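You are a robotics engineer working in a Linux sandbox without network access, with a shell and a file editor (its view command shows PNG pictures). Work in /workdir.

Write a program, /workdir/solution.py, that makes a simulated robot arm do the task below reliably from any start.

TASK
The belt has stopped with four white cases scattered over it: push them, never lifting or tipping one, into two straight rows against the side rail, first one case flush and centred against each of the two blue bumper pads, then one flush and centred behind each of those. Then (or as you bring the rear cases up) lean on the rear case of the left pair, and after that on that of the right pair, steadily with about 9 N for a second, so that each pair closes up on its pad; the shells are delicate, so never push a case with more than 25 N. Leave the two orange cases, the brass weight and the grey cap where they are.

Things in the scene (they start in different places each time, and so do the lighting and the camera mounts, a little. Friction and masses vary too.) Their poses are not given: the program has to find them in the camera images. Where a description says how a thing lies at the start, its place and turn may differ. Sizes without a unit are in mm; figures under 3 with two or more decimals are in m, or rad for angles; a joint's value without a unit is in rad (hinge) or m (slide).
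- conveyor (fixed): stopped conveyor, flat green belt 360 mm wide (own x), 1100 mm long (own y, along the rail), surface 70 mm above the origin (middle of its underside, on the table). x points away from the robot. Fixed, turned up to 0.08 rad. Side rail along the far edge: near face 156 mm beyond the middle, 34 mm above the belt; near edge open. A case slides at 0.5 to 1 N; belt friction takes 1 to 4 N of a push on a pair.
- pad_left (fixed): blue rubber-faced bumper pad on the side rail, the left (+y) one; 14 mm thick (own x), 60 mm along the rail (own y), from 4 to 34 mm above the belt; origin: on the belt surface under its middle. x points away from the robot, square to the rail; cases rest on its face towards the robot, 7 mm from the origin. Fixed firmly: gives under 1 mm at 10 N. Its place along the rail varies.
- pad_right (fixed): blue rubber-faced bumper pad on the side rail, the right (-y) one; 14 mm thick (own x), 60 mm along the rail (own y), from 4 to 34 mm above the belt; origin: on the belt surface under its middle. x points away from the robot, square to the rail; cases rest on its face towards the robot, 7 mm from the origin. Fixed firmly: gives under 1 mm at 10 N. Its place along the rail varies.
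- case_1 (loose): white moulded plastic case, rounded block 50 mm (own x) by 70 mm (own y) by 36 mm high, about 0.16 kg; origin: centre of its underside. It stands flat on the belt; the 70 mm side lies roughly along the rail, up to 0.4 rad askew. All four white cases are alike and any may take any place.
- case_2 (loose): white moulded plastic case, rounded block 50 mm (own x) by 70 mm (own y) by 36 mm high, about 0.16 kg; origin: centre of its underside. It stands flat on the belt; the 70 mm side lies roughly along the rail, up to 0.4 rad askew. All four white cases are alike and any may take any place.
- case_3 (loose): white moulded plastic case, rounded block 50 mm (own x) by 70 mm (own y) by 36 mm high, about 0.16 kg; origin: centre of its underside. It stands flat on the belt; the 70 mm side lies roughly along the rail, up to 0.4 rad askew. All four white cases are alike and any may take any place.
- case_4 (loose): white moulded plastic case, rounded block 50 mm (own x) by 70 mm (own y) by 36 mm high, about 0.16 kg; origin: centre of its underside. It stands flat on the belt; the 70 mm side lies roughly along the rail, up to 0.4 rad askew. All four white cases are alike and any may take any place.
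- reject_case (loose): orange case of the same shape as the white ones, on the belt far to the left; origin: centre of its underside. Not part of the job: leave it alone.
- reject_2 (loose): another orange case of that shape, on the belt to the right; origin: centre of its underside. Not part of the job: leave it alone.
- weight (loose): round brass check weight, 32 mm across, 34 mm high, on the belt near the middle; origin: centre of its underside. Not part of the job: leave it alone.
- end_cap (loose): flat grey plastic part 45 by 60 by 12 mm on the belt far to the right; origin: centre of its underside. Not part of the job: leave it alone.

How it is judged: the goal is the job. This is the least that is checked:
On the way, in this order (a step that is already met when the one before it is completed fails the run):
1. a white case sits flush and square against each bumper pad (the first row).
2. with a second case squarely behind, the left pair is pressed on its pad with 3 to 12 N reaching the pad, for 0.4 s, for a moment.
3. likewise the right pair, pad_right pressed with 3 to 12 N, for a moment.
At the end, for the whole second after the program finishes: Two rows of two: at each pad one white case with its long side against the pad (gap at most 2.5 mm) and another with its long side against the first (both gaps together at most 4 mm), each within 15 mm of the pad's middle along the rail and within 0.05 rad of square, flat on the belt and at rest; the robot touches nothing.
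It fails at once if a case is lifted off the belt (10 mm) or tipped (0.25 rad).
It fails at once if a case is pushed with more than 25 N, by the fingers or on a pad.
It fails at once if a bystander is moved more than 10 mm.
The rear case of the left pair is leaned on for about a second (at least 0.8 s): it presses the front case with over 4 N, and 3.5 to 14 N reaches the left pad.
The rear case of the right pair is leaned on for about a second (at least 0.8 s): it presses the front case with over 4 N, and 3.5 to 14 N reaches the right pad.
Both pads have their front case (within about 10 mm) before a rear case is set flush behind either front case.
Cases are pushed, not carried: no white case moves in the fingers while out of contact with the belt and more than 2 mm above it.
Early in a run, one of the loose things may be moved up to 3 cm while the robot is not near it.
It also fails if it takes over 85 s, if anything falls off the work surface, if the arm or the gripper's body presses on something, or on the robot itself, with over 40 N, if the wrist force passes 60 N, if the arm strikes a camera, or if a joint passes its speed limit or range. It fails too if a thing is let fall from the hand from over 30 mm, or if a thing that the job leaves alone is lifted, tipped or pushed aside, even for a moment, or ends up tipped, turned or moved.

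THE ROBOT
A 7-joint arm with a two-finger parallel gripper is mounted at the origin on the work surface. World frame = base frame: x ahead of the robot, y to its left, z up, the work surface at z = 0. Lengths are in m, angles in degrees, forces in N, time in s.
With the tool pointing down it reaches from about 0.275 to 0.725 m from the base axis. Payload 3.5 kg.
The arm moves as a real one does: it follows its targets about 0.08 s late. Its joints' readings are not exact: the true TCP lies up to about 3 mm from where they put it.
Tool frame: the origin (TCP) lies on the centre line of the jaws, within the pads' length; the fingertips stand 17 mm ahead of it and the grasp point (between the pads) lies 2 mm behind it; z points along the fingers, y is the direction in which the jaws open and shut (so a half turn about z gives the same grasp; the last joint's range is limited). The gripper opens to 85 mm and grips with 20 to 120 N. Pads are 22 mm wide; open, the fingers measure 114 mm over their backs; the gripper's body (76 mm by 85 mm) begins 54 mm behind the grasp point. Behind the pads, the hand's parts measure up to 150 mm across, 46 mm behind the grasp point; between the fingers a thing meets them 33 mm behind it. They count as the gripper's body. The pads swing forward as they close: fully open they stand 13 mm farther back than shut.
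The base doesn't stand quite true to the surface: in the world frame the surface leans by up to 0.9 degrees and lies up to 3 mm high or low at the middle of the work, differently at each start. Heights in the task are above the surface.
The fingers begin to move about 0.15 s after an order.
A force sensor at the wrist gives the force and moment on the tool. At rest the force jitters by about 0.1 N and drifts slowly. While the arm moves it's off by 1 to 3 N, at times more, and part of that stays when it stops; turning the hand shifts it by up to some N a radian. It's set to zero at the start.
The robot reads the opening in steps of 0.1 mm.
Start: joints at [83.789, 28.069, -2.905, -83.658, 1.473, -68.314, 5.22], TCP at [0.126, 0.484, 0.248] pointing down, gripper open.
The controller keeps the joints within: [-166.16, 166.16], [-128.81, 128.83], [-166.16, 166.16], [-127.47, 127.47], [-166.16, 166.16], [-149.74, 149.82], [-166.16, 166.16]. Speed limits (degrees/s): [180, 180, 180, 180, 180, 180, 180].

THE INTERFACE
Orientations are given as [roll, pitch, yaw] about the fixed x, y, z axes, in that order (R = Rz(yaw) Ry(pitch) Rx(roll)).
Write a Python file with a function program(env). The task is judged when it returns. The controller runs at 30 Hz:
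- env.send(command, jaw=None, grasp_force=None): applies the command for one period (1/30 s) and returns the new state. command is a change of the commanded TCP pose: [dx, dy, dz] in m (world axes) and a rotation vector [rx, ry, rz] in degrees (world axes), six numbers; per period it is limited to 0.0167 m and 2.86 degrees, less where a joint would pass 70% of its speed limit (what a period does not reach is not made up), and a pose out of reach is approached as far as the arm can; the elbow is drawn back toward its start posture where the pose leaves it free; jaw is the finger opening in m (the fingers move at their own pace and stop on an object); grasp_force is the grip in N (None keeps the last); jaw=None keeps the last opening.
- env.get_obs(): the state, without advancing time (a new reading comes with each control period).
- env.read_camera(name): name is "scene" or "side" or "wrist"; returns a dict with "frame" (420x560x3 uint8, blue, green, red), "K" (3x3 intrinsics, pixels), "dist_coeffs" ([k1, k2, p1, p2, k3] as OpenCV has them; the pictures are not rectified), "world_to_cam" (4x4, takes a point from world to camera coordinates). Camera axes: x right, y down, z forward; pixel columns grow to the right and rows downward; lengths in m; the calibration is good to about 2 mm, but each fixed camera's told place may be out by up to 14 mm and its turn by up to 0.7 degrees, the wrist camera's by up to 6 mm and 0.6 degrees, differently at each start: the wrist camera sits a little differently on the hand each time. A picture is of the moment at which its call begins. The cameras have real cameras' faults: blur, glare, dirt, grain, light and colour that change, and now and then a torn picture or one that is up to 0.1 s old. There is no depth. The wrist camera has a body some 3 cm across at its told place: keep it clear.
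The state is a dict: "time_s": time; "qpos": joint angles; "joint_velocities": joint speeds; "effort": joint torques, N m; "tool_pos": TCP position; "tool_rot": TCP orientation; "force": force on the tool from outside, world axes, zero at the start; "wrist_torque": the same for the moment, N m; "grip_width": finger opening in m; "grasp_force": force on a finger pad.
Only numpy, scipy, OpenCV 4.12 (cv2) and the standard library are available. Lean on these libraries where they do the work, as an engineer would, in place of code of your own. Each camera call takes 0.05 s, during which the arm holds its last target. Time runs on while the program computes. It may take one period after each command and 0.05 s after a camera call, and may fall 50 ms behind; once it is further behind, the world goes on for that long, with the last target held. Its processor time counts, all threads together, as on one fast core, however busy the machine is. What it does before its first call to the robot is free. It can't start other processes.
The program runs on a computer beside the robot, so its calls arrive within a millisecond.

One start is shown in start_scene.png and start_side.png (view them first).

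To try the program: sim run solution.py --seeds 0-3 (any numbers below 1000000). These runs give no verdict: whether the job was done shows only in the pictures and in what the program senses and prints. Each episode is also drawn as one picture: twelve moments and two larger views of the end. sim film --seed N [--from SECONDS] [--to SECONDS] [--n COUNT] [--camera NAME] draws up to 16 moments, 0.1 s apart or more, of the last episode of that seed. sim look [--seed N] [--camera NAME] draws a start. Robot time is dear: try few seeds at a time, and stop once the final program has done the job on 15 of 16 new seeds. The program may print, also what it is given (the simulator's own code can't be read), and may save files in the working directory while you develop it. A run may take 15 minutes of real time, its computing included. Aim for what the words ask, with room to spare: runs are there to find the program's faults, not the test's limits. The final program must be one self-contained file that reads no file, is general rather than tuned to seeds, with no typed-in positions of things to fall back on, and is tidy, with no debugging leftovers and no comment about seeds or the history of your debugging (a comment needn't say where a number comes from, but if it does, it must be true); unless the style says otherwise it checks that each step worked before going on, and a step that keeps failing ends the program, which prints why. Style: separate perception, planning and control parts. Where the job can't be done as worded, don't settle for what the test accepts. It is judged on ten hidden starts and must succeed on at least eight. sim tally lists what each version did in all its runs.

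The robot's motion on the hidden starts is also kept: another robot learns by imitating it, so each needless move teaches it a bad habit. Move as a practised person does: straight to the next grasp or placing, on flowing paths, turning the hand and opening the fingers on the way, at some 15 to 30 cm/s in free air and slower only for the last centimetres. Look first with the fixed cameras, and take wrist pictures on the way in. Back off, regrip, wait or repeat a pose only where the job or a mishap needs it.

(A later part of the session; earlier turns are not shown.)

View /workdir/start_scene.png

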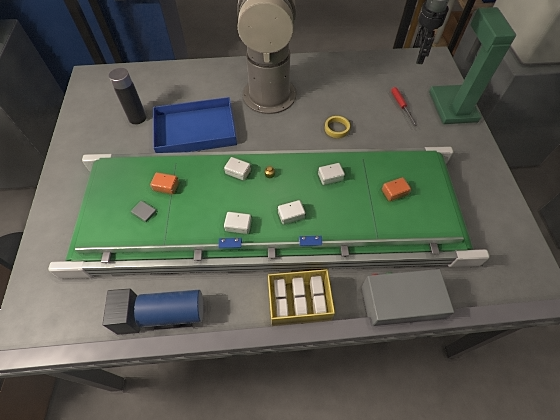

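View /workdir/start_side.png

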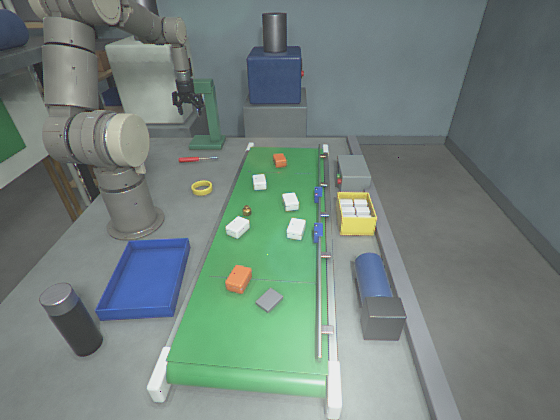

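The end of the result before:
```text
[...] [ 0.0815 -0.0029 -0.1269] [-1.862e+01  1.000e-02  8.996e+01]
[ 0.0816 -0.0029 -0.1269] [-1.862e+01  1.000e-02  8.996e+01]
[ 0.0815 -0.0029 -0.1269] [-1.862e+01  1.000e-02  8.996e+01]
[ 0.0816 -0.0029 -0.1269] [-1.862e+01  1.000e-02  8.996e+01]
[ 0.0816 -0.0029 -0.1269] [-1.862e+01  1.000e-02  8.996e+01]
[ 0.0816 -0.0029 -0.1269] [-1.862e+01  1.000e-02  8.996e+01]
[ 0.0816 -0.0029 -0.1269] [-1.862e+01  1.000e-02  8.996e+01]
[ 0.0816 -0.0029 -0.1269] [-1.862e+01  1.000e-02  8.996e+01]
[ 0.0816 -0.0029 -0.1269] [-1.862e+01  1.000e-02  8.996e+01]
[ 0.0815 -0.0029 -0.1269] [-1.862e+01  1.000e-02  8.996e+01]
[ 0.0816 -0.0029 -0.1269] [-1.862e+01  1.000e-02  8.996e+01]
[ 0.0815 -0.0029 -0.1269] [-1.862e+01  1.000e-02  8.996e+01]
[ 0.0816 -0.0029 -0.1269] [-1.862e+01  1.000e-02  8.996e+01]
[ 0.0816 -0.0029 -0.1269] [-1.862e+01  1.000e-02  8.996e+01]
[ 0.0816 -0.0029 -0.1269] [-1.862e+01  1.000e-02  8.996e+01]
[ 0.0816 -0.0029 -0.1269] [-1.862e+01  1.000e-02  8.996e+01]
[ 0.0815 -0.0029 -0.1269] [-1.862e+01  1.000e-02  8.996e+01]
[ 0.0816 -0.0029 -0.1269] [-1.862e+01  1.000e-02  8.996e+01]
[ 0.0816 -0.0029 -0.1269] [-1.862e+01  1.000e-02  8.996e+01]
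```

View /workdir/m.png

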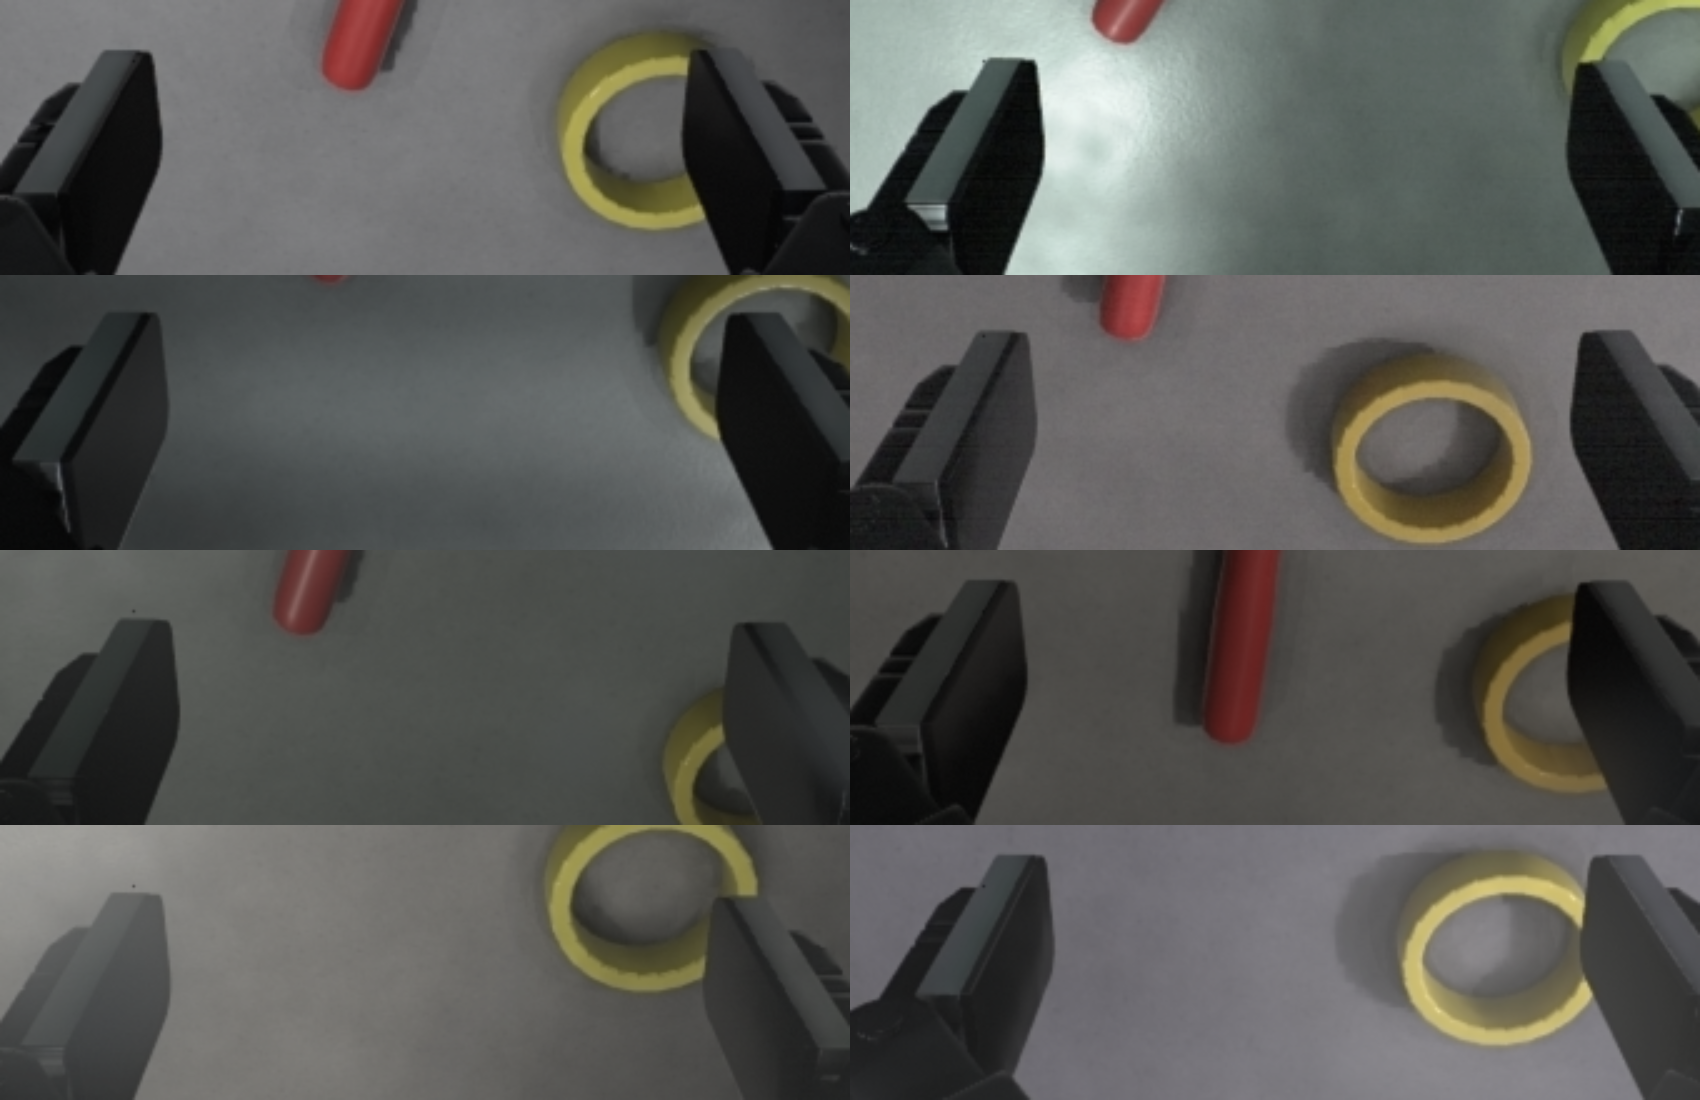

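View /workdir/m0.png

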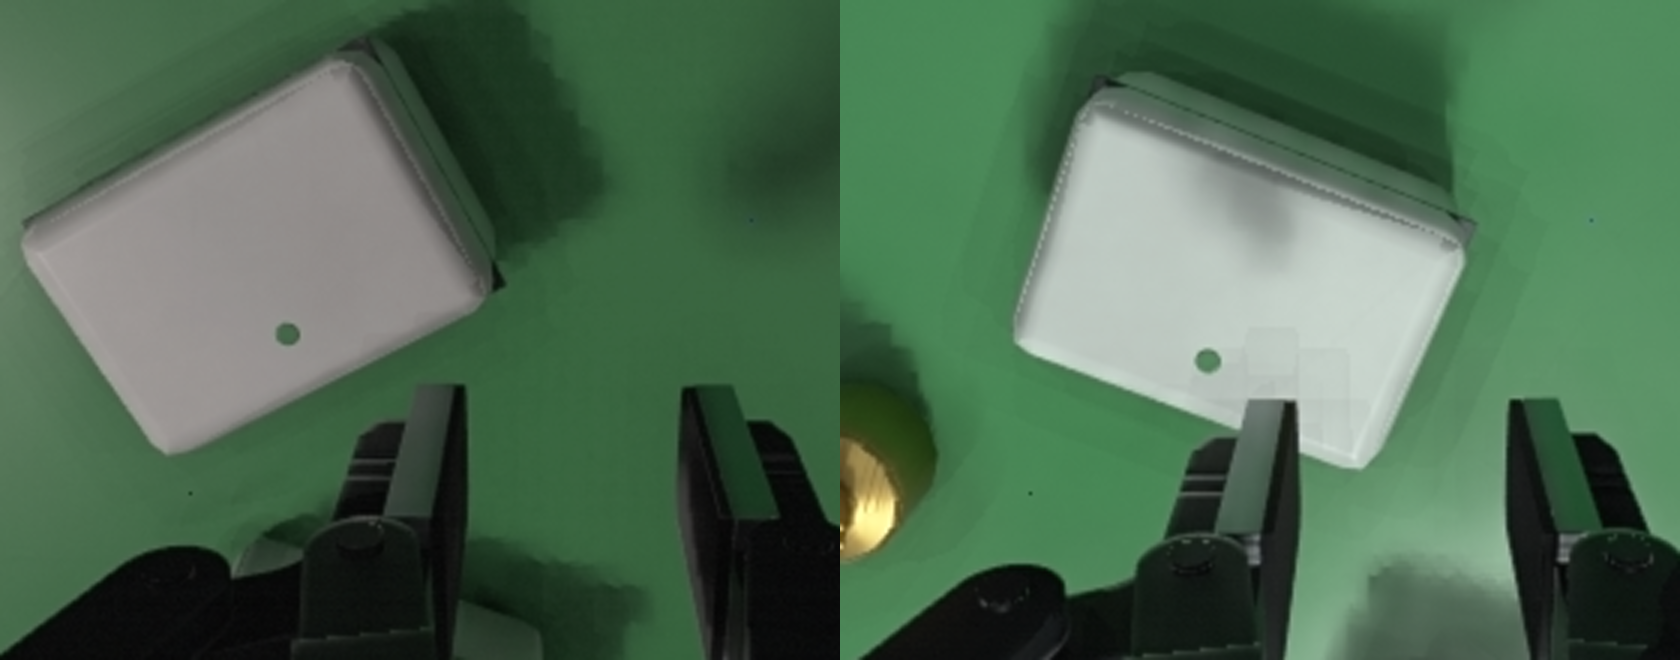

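```bash
cd /workdir; cat > p0_head.py <<'E'
"""Push four white cases into two pairs against the bumper pads, then lean on each pair.

A case is pushed with the edges of both half-open fingers. Two contacts hold it square to
the hand, so it can be steered along a curve without being gripped.

Perception fits shape outlines to the pictures, planning finds clear pushes, control carries
them out. Units are m, rad, N and s. A planar pose is an array (x, y, yaw).
"""
import itertools
from dataclasses import dataclass
from typing import Callable

import cv2
import numpy as np
from scipy import ndimage
from scipy.spatial.transform import Rotation

BELT_HEIGHT = 0.070
BELT_DEPTH = 0.322                        # from the pads' faces to the open edge
CASE_HALF = np.array([0.025, 0.035])
CASE_HEIGHT = 0.036
CASE_ROUNDING = 0.005
PAD_HALF = np.array([0.007, 0.030])
FINGER_HALF_WIDTH = 0.011
FINGER_PAD_THICKNESS = 0.0075
FINGER_THICKNESS = 0.0145


class Failure(Exception):
    """A step cannot be done; the message says why."""


def rotate(v, angle):
    """Planar vectors turned by angles (broadcasting)."""
    v = np.asarray(v)
    c, s = np.cos(angle), np.sin(angle)
    return np.stack([c * v[..., 0] - s * v[..., 1], s * v[..., 0] + c * v[..., 1]], -1)


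def compose(pose, local):
    """World pose of `local`, which is given in the frame of `pose`."""
    pose, local = np.asarray(pose), np.asarray(local)
    return np.concatenate([pose[..., :2] + rotate(local, pose[..., 2]),
                           pose[..., 2:3] + local[..., 2:3]], -1)


def relative(pose, other):
    """`other` as seen from the frame of `pose`."""
    pose = np.asarray(pose)
    change = np.asarray(other) - pose
    return np.concatenate([rotate(change, -pose[..., 2]), change[..., 2:3]], -1)


def distance(a, b):
    return float(np.hypot(a[0] - b[0], a[1] - b[1]))


def tip_length(opening):
    """How far the fingertips stand ahead of the TCP: they swing back as the jaws open."""
    return 0.017 - 0.013 * (opening / 0.085) ** 3


E
cat > p1_vision.py <<'E'
# ======================================================================================
# Perception
# ======================================================================================

def chroma(bgr):
    """Greenness and warmth (red against blue) of colours, free of their brightness."""
    b, g, r = bgr[..., 0], bgr[..., 1], bgr[..., 2]
    total = b + g + r + 60
    return (g - (r + b) / 2) / total, (r - b) / total


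def unlike_white(bgr):
    green, warm = chroma(bgr)
    return np.maximum(green, 0.6 * np.abs(warm) - 0.04)


def unlike_warm(bgr):
    return np.maximum(0.25 - chroma(bgr)[1], 0)


def unlike_blue(bgr):
    green, warm = chroma(bgr)
    return np.clip(0.2 + green + warm / 2, 0, 0.25)


def block(half, height, radius, shift=0.0, base=0.0):
    """Points whose convex hull is a block with rounded edges."""
    ball = np.array([p for p in itertools.product((0, 1), repeat=3) if any(p)], float)
    ball *= radius / np.linalg.norm(ball, axis=1, keepdims=True)
    corner = np.array([half[0], half[1], height / 2]) - radius + ball
    signs = np.array(list(itertools.product((-1, 1), repeat=3)))
    return (signs[:, None] * corner).reshape(-1, 3) + [shift, 0, base + height / 2]


def lathe(*rings):
    """Points on circles given as (radius, height)."""
    turn = np.linspace(0, 2 * np.pi, 16, endpoint=False)
    return np.array([[r * np.cos(a), r * np.sin(a), z] for r, z in rings for a in turn])


@dataclass(eq=False)
class Kind:
    name: str
    points: np.ndarray                    # convex shape as the cameras see it
    unlike: Callable                      # about 0 for its own colour, positive for others
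    half: np.ndarray                      # footprint: half sizes and corner radius
    rounding: float


CASE_SHAPE = block(CASE_HALF, CASE_HEIGHT, CASE_ROUNDING)
WHITE = Kind("white case", CASE_SHAPE, unlike_white, CASE_HALF, 0.0)
ORANGE = Kind("orange case", CASE_SHAPE, unlike_warm, CASE_HALF, 0.0)
WEIGHT = Kind("weight", lathe((0.016, 0), (0.016, 0.022), (0.009, 0.034)), unlike_warm,
              np.array([0.016, 0.016]), 0.016)
CAP = Kind("cap", block((0.0225, 0.030), 0.012, 0.001), unlike_white,
           np.array([0.0225, 0.030]), 0.0)
# What shows of a pad from above is its blue top plate, which reaches over the rail.
PAD = Kind("pad", block((0.013, 0.030), 0.004, 0.0005, shift=0.006, base=0.034), unlike_blue,
           PAD_HALF, 0.0)


class View:
    """One picture with its camera model. `shift` corrects the camera's place (camera axes)."""

    def __init__(self, shot, shift=0.0):
        self.image = cv2.GaussianBlur(shot["frame"], (0, 0), 0.7).astype(np.float32)
        self.K = np.asarray(shot["K"])
        self.distortion = np.asarray(shot["dist_coeffs"])
        to_camera = np.asarray(shot["world_to_cam"])
        self.R, self.t = to_camera[:3, :3], to_camera[:3, 3] + shift

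    def project(self, points):
        """Pixels of world points, for arrays of any shape."""
        p = points @ self.R.T + self.t
        depth = np.maximum(p[..., 2], 0.02)
        x, y = p[..., 0] / depth, p[..., 1] / depth
        k1, k2, p1, p2, k3 = self.distortion
        r2 = np.minimum(x * x + y * y, 1.3)
        gain = 1 + r2 * (k1 + r2 * (k2 + r2 * k3)) + 2 * (p1 * y + p2 * x)
        return np.stack([self.K[0, 0] * (x * gain + p2 * r2) + self.K[0, 2],
                         self.K[1, 1] * (y * gain + p1 * r2) + self.K[1, 2]], -1)

    def colours(self, pixels):
        flat = pixels.reshape(len(pixels), -1, 2).astype(np.float32)
        found = cv2.remap(self.image, flat, None, cv2.INTER_LINEAR,
                          borderMode=cv2.BORDER_REPLICATE)
        return found.reshape(*pixels.shape[:-1], 3)

    def shows(self, pixels):
        rows, columns = self.image.shape[:2]
        return np.all((pixels > 2) & (pixels < [columns - 3, rows - 3]), axis=-1)

    def pixel_size(self, point):
        return max((self.R @ point + self.t)[2], 0.02) / self.K[0, 0]


@dataclass
class Sighting:
    pose: np.ndarray
    floor: float                          # height of the surface it stands on
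    support: float                        # share of the outline that lies on picture edges
    spread: float                         # uncertainty of the position


def placed(points, state):
    """Shape points in the world, for a state (x, y, yaw, floor)."""
    return np.column_stack([rotate(points, state[2]) + state[:2], points[:, 2] + state[3]])


def outline(view, kind, state, count):
    """Evenly spaced silhouette points: on the shape, in the picture, and outward normals."""
    pixels = view.project(placed(kind.points, state))
    hull = cv2.convexHull(pixels.astype(np.float32), returnPoints=False)[:, 0]
    ring = np.append(hull, hull[0])
    sides = np.diff(pixels[ring], axis=0)
    lengths = np.hypot(*sides.T) + 1e-9
    ends = np.cumsum(lengths)
    along = (np.arange(count) + 0.5) / count * ends[-1]
    side = np.searchsorted(ends, along)
    left = ((ends[side] - along) / lengths[side])[:, None]
    a, b = ring[side], ring[side + 1]
    normals = sides[side, ::-1] * [1, -1] / lengths[side, None]
    return (left * kind.points[a] + (1 - left) * kind.points[b],
            left * pixels[a] + (1 - left) * pixels[b], normals)


def coarse_fit(view, kind, state, reach, turns):
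    """The state near `state` whose outline best parts the kind's colour from the rest."""
    steps = np.arange(-reach, reach + 1e-6, 0.004)
    moves = np.stack(np.meshgrid(steps, steps, [0.0]), -1).reshape(-1, 3)
    middle = placed(kind.points, state).mean(0)
    slides = (view.project(middle + moves) - view.project(middle))[:, None]
    probe = max(0.004 / view.pixel_size(middle), 1.5)
    best_score, best = -np.inf, state
    for turn in turns:
        _, pixels, normals = outline(view, kind, state + [0, 0, turn, 0], 24)
        pixels = pixels + slides
        outside = kind.unlike(view.colours(pixels + probe * normals))
        inside = kind.unlike(view.colours(pixels - probe * normals))
        contrast = np.clip((outside - inside) / (np.maximum(outside, 0) + 0.02), -0.3, 0.8)
        scores = (contrast * view.shows(pixels)).mean(1)
        i = scores.argmax()
        if scores[i] > best_score:
            best_score, best = scores[i], state + [*moves[i, :2], turn, 0]
    return best


def edge_offsets(view, kind, pixels, normals, span):
    """Distance along each normal to the colour edge, and whether there is a clear one."""
    offsets = np.linspace(-span, span, 25)
    profile = kind.unlike(view.colours(pixels[:, None] + offsets[:, None] * normals[:, None]))
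    profile = ndimage.gaussian_filter1d(profile, 0.6, axis=0, mode="wrap")
    slope = ndimage.gaussian_filter1d(profile, 1.5, axis=1, order=1, mode="nearest")
    peak = slope[:, 1:-1].argmax(1) + 1
    rows = np.arange(len(pixels))
    before, top, after = (slope[rows, peak + k] for k in (-1, 0, 1))
    fraction = np.clip((after - before) / (2 * (2 * top - before - after) + 1e-9), -1, 1)
    inside = profile[rows, np.maximum(peak - 7, 0)]
    outside = profile[rows, np.minimum(peak + 7, len(offsets) - 1)]
    clear = (outside - inside > 0.012 + 0.25 * np.abs(outside)) & view.shows(pixels)
    return offsets[peak] + fraction * (offsets[1] - offsets[0]), clear


def locate(view, kind, pose, floor, reach=0.008, turns=(0.0,), floor_spread=1e-5):
    """Fit a kind's outline to the picture near `pose`; the floor may give by `floor_spread`."""
    state = coarse_fit(view, kind, np.append(pose, floor), reach, turns)
    size = view.pixel_size(placed(kind.points, state).mean(0))
    tolerance = max(0.0009 / size, 0.9)
    # The fifth unknown is the swelling of the outline by blur, in pixels.
    prior = np.diag(1 / np.array([0.02, 0.02, 0.5, floor_spread, 0.12]) ** 2)
    nudges = np.diag([1e-4, 1e-4, 1e-3, 1e-4])
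    swelling = 0.0
    for widen in (2.0, 1.3, 1.0):
        points, _, normals = outline(view, kind, state, 56)
        pixels = view.project(placed(points, state))
        offsets, clear = edge_offsets(view, kind, pixels, normals, 3 * widen * tolerance)
        nudged = view.project(np.array([placed(points, state + n) for n in nudges]))
        slopes = ((nudged - pixels) * normals).sum(-1).T / nudges.diagonal()
        jacobian = np.column_stack([slopes, np.ones(len(points))])
        step = np.array([0, 0, 0, 0, swelling])
        pull = prior @ [0, 0, 0, floor - state[3], 0]
        for _ in range(4):
            misses = (offsets - jacobian @ step) / (widen * tolerance)
            weighted = jacobian.T * (clear / (1 + misses ** 2) ** 2 / (0.5 * tolerance) ** 2)
            information = weighted @ jacobian + prior
            step = np.linalg.solve(information, weighted @ offsets + pull)
        state, swelling = state + step[:4], step[4]
    support = np.mean(clear & (np.abs(offsets - jacobian @ step) < tolerance))
    support *= np.clip(2 - abs(swelling) / tolerance, 0, 1)
    spread = np.sqrt(np.linalg.inv(information).diagonal()[:2].sum())
    return Sighting(state[:3], state[3], support, spread)


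def detect(view, kind, region, count, turns):
    """Up to `count` sightings of a kind, best first, wherever `region(points)` holds."""
    cell = 0.004
    height = BELT_HEIGHT + kind.points[:, 2].mean()
    grid = np.stack(np.meshgrid(np.arange(0.25, 0.9, cell), np.arange(-0.6, 0.6, cell),
                                [height], indexing="ij"), -1)[:, :, 0]
    unlike = kind.unlike(view.colours(view.project(grid)))
    core = ndimage.uniform_filter(unlike, int(max(kind.half.min(), 0.012) / cell))
    around = ndimage.grey_closing(core, size=(1, int(5 * kind.half.max() / cell)))
    contrast = ndimage.gaussian_filter((around - core) / (np.maximum(around, 0) + 0.04), 2)
    peaks = (contrast == ndimage.maximum_filter(contrast, 13)) & (contrast > 0.1) & region(grid)
    spots = grid[peaks][np.argsort(-contrast[peaks])][:count]
    tried = [locate(view, kind, (x, y, 0.0), BELT_HEIGHT, 0.020, turns) for x, y, _ in spots]
    found = []
    for seen in sorted(tried, key=lambda s: -s.support):
        if all(distance(seen.pose, other.pose) > 0.045 for other in found):
            found.append(seen)
    return found


def rail_frame(left, right):
    """Frame midway between the faces of pads at these poses, x pointing into the rail."""
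    along = left[:2] - right[:2]
    middle = [*(left[:2] + right[:2]) / 2, np.arctan2(-along[0], along[1])]
    return compose(middle, [-PAD_HALF[0], 0, 0])


def find_everything(view):
    """(kind, sighting) of the two pads, left first, and of all that is seen on the belt."""
    pads = detect(view, PAD, lambda points: points[..., 0] > BELT_DEPTH, 6, (0.0,))
    pairs = [(a, b) for a, b in itertools.permutations(pads, 2)
             if abs(rail_frame(a.pose, b.pose)[2]) < 0.15 and distance(a.pose, b.pose) < 0.5]
    if not pairs:
        return []
    left, right = max(pairs, key=lambda pair: pair[0].support + pair[1].support)
    rail = rail_frame(left.pose, right.pose)

    def on_belt(points):
        local = relative(rail, points)
        return ((local[..., 0] < -0.015) & (local[..., 0] > -BELT_DEPTH)
                & (np.abs(local[..., 1]) < 0.52))

    def apart(sightings, others):
        return [s for s in sightings if all(distance(s.pose, o.pose) > 0.04 for o in others)]

    askew, any_turn = rail[2] + np.linspace(-0.4, 0.4, 5), np.linspace(-1.4, 1.4, 11)
    oranges = detect(view, ORANGE, on_belt, 3, any_turn)[:2]
    weights = apart(detect(view, WEIGHT, on_belt, 4, (0.0,)), oranges)[:1]
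    whites = apart(detect(view, WHITE, on_belt, 8, askew), oranges + weights)[:4]
    caps = apart(detect(view, CAP, on_belt, 6, any_turn), oranges + weights + whites)[:1]
    groups = {PAD: [left, right], WHITE: whites, ORANGE: oranges, WEIGHT: weights, CAP: caps}
    return [(kind, seen) for kind, group in groups.items() for seen in group
            if seen.support > 0.3]


def fingertip_evidence(view, tool_position, tool_rotation, opening, shifts):
    """How well the fingers' edges match the wrist picture for each shift of the camera."""
    tip, inner, w = tip_length(opening), opening / 2, FINGER_HALF_WIDTH
    outer = inner + FINGER_PAD_THICKNESS
    corners = np.array([[w, outer, tip - 0.008], [w, outer, tip], [w, inner, tip],
                        [-w, inner, tip], [-w, inner, tip - 0.025]])
    shares = np.linspace(0.15, 0.85, 4)[:, None, None]
    evidence = np.zeros(len(shifts))
    for side in (1, -1):
        chain = tool_position + tool_rotation.apply(corners * [1, side, 1])
        points = chain[:-1] + shares * np.diff(chain, axis=0)
        sides = np.diff(view.project(chain), axis=0)
        normals = -side * sides[:, ::-1] * [1, -1] / np.hypot(*sides.T)[:, None]
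        pixels = view.project(points + (shifts @ view.R)[:, None, None])
        outside = view.colours(pixels + 1.3 * normals)[..., 1] + 15
        inside = view.colours(pixels - 1.3 * normals)[..., 1] + 15
        contrast = np.log(outside / inside)
        evidence += (contrast / np.sqrt(np.abs(contrast) + 0.05)).mean((1, 2))
    return evidence


def wrist_camera_shift(shot, state):
    """Error in the wrist camera's told place, from where the fingertips show."""
    view, best = View(shot), np.zeros(3)
    rotation = Rotation.from_euler("xyz", state["tool_rot"], degrees=True)
    for reach, count in ((0.007, 13), (0.0012, 9)):
        steps = np.linspace(-reach, reach, count)
        shifts = best + np.stack(np.meshgrid(steps, steps, steps), -1).reshape(-1, 3)
        best = shifts[fingertip_evidence(view, state["tool_pos"], rotation,
                                         state["grip_width"], shifts).argmax()]
    return best


E
cat > t1.py <<'E'
import glob,pickle,time
exec(open('p0_head.py').read()+open('p1_vision.py').read())
cv2.setNumThreads(1)
np.set_printoptions(precision=3,suppress=True,linewidth=200)
ims={0:[],1:[]}
for f in sorted(glob.glob('data/*.pkl')):
    L=pickle.load(open(f,'rb')); print(f)
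    for i in (0,1):
        t=time.time(); v=View(L[i]); F=find_everything(v); t=time.time()-t
        print(' ',i,'%.2f'%t,' '.join('%s%.2f'%(k.name[:2],s.support) for k,s in F))
        if len(F)>2:
            rail=rail_frame(F[0][1].pose,F[1][1].pose)
            print('     ',rail,'%.3f'%distance(F[0][1].pose,F[1][1].pose),*sorted([relative(rail,s.pose) for k,s in F if k in(WHITE,WEIGHT)],key=lambda p:p[1]))
        im=cv2.resize(L[i]['frame'],None,fx=2,fy=2)
        for k,s in F:
            for p in outline(v,k,np.append(s.pose,s.floor),24)[1]: cv2.circle(im,tuple(np.round(p*2+.5).astype(int)),1,(0,0,255) if k is WHITE else (255,0,255),-1)
        ims[i].append(im[250:590,200:900] if i==0 else im[270:670,380:730])
    for c in L:
        if c['name']=='wrist':
            t=time.time(); print(wrist_camera_shift(c,c['obs'])*1000,c['obs']['grip_width'],'%.3f'%(time.time()-t))
cv2.imwrite('m0.png',np.vstack([np.hstack(ims[0][i:i+2]) for i in range(0,10,2)]))
cv2.imwrite('m1.png',np.vstack([np.hstack(ims[1][i:i+5]) for i in range(0,10,5)]))
E
OMP_NUM_THREADS=1 python3 t1.py
```

View /workdir/m0.png

```text
data/probe_3318.pkl
  0 0.15 pa1.00 pa1.00 wh1.00 wh1.00 wh1.00 wh0.96 or0.98 or0.93 we0.84 ca0.98
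      [ 0.691  0.018 -0.023] 0.175 [-0.086 -0.087  0.476] [-0.184 -0.086 -0.152] [-0.267 -0.047 -0.203] [-0.257  0.118 -0.377] [-0.153  0.132  0.518]
  1 0.14 pa0.79 pa0.80 wh0.98 wh0.93 wh0.70 wh0.57 or0.86 we0.59 ca1.00
      [ 0.685  0.033 -0.032] 0.182 [-0.083 -0.087  0.453] [-0.185 -0.085 -0.194] [-0.263 -0.045  1.388] [-0.259  0.125 -0.212] [-0.151  0.14   0.489]
[ 1.167 -2.333 -1.467] 0.085442 0.012
[ 0.867 -2.033 -0.267] 0.029988 0.011
[ 1.167 -2.033 -1.433] 0.029988 0.010
[ 1.167 -2.033 -1.133] 0.029988 0.011
[ 1.167 -2.033 -1.133] 0.029988 0.010
[ 0.867 -2.033 -1.733] 0.029988 0.010
[ 0.867 -2.033 -1.133] 0.029988 0.010
[ 1.167 -2.033 -2.033] 0.029988 0.010
[ 1.167 -2.033 -1.433] 0.029988 0.009
[ 1.167 -2.033 -2.033] 0.029988 0.013
[ 1.167 -2.033 -1.433] 0.029988 0.014
[ 1.467 -1.733 -1.133] 0.029988 0.014
[ 1.467 -2.033 -1.133] 0.029988 0.013
[ 1.167 -2.033 -1.133] 0.029988 0.011
[ 1.167 -2.033 -1.133] 0.029988 0.010
data/probe_49850.pkl
  0 0.18 pa0.96 pa0.93 wh0.91 wh0.88 wh0.61 wh0.43 or0.96 or0.95 we0.64 ca1.00
      [ 0.681 -0.009 -0.062] 0.191 [-0.304 -0.129 -0.26 ] [-0.15  -0.069 -0.302] [-0.208  0.014 -0.065] [-0.087  0.113  0.452] [-0.245  0.127  0.085]
  1 0.13 pa0.91 pa0.84 wh1.00 wh0.93 wh0.93 wh0.88 or1.00 or0.98 we1.00 ca1.00
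      [ 0.688 -0.015 -0.062] 0.189 [-0.277 -0.117 -0.221] [-0.146 -0.061 -0.365] [-0.198  0.021  0.209] [-0.085  0.118  0.482] [-0.242  0.136  0.079]
[ 0.3  0.  -0.6] 0.085442 0.010
[-0.3    0.    -1.133] 0.029988 0.010
[-0.3    0.3    0.033] 0.029988 0.010
[0.    0.3   2.067] 0.029988 0.011
[0.    0.3   1.767] 0.029988 0.010
[0.  0.3 0. ] 0.029988 0.010
[-0.3    0.3    2.067] 0.029988 0.010
[-0.3   -2.333  0.267] 0.029988 0.010
[-0.3   -3.5    2.333] 0.029988 0.011
[-0.3    0.3    1.767] 0.029988 0.011
[-0.3  0.3  1.2] 0.029988 0.011
[0.    0.3   1.767] 0.029988 0.010
[0.3   0.6   2.367] 0.029988 0.009
[-0.3 -0.3 -4.7] 0.029988 0.009
[-0.6  0.  -1.2] 0.029988 0.009
data/snap_45631.pkl
  0 0.14 pa0.98 pa0.96 wh1.00 wh1.00 wh0.91 wh0.86 or1.00 or0.93 we0.91 ca0.96
      [0.698 0.037 0.039] 0.189 [-0.234 -0.174 -0.092] [-0.131 -0.142 -0.166] [-0.178 -0.004  0.068] [-0.205  0.098 -0.214] [-0.083  0.116  0.24 ]
  1 0.15 pa0.93 pa0.91 wh1.00 wh1.00 wh0.98 wh0.96 or1.00 or1.00 we0.93 ca1.00
      [0.678 0.021 0.045] 0.185 [-0.234 -0.165 -0.121] [-0.13  -0.134 -0.175] [-0.175  0.003 -0.429] [-0.205  0.106 -0.211] [-0.082  0.121  0.26 ]
data/snap_49652.pkl
  0 0.15 pa0.88 pa0.91 wh0.80 wh0.75 wh0.66 wh0.62 or0.96 or0.95 we0.48 ca1.00
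      [ 0.69  -0.017 -0.007] 0.210 [-0.232 -0.142  0.052] [-0.08  -0.04   0.535] [-0.186  0.003  0.303] [-0.24   0.075  0.006] [-0.133  0.12   0.096]
  1 0.13 pa0.95 pa0.98 wh1.00 wh1.00 wh0.95 wh0.89 or1.00 or0.96 we0.93 ca1.00
      [ 0.692 -0.005 -0.02 ] 0.210 [-0.232 -0.139  0.072] [-0.08  -0.038  0.552] [-0.176  0.003  0.109] [-0.238  0.079  0.03 ] [-0.131  0.124  0.13 ]
data/snap_73605.pkl
  0 0.13 pa0.82 pa0.95 wh1.00 wh0.62 wh0.62 wh0.46 or0.98 or0.57 we0.71 ca0.96
      [0.695 0.038 0.075] 0.204 [-0.079 -0.132 -0.282] [-0.182 -0.07   0.057] [-0.195  0.018 -0.356] [-0.105  0.057 -0.084] [-0.222  0.094  0.421]
  1 0.13 pa0.86 pa0.84 wh1.00 wh1.00 wh1.00 wh0.89 or1.00 or0.89 we0.79 ca0.98
      [0.686 0.02  0.067] 0.201 [-0.077 -0.129 -0.28 ] [-0.178 -0.065  0.002] [-0.191  0.031  0.436] [-0.102  0.059 -0.057] [-0.218  0.098  0.42 ]
data/snap_7652.pkl
  0 0.18 pa1.00 pa0.98 wh1.00 wh1.00 wh1.00 wh1.00 or0.96 or0.89 we1.00 ca0.98
      [ 0.677 -0.009 -0.056] 0.194 [-0.263 -0.164 -0.038] [-0.129 -0.073  0.277] [-0.182 -0.006 -0.115] [-0.07   0.04  -0.436] [-0.233  0.124  0.282]
  1 0.23 pa0.55 pa0.39 wh1.00 wh1.00 wh1.00 wh0.91 or1.00 or0.89 we0.77 ca1.00
      [ 0.686 -0.028 -0.065] 0.224 [-0.262 -0.157 -0.001] [-0.127 -0.06   0.253] [-0.18   0.01  -0.186] [-0.068  0.059 -0.392] [-0.232  0.139  0.272]
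data/snap_79725.pkl
  0 0.13 pa0.91 pa0.98 wh1.00 wh1.00 wh0.96 wh0.95 or0.98 or0.96 we0.84 ca1.00
      [0.688 0.003 0.046] 0.208 [-0.231 -0.104  0.172] [-0.077 -0.083  0.287] [-0.207 -0.017  0.019] [-0.084  0.115  0.068] [-0.231  0.12   0.419]
  1 0.13 pa0.82 pa0.93 wh1.00 wh1.00 wh0.68 wh0.66 or1.00 or0.45 we0.36 ca1.00
      [ 0.681 -0.007  0.049] 0.204 [-0.224 -0.098  0.131] [-0.072 -0.079  0.262] [-0.2   -0.022 -1.685] [-0.08   0.12   0.061] [-0.226  0.129  0.388]
data/snap_90717.pkl
  0 0.13 pa1.00 pa1.00 wh1.00 wh1.00 wh1.00 wh0.93 or1.00 or0.95 ca1.00
      [ 0.677 -0.026  0.017] 0.202 [-0.255 -0.114  0.475] [-0.055 -0.059 -0.227] [-0.101  0.13   0.085] [-0.229  0.134 -0.15 ]
  1 0.13 pa0.79 pa0.68 wh1.00 wh1.00 wh1.00 wh1.00 or0.95 or0.91 we0.86 ca1.00
      [ 0.675 -0.039  0.008] 0.193 [-0.252 -0.115  0.477] [-0.051 -0.056 -0.225] [-0.194 -0.015  0.243] [-0.097  0.126  0.07 ] [-0.224  0.128 -0.171]
data/snap_92502.pkl
  0 0.13 pa0.95 pa0.96 wh1.00 wh1.00 wh1.00 wh1.00 or1.00 or0.86 we0.88 ca1.00
      [ 0.675  0.038 -0.043] 0.207 [-0.242 -0.089  0.204] [-0.109 -0.062  0.332] [-0.169  0.002 -0.165] [-0.096  0.08  -0.36 ] [-0.257  0.141  0.43 ]
  1 0.13 pa0.86 pa1.00 wh1.00 wh1.00 wh1.00 wh1.00 or1.00 or1.00 we1.00 ca0.98
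      [ 0.677  0.043 -0.038] 0.210 [-0.24  -0.094  0.196] [-0.107 -0.063  0.317] [-0.165  0.001  0.182] [-0.093  0.082 -0.362] [-0.255  0.14   0.457]
data/snap_95847.pkl
  0 0.20 pa0.96 pa0.93 wh1.00 wh1.00 wh1.00 wh0.98 or0.98 or0.34 we0.96 ca0.98
      [ 0.672 -0.015 -0.075] 0.195 [-0.246 -0.151 -0.245] [-0.078 -0.053  0.317] [-0.154  0.034 -0.734] [-0.068  0.072 -0.067] [-0.203  0.161  0.157]
  1 0.14 pa0.91 pa0.93 wh1.00 wh0.96 wh0.93 wh0.46 or1.00 or0.64 we0.91 ca1.00
      [ 0.683 -0.018 -0.085] 0.195 [-0.248 -0.118 -0.228] [-0.075 -0.051  0.319] [-0.149  0.035  0.84 ] [-0.068  0.075 -0.029] [-0.201  0.164  0.203]
```

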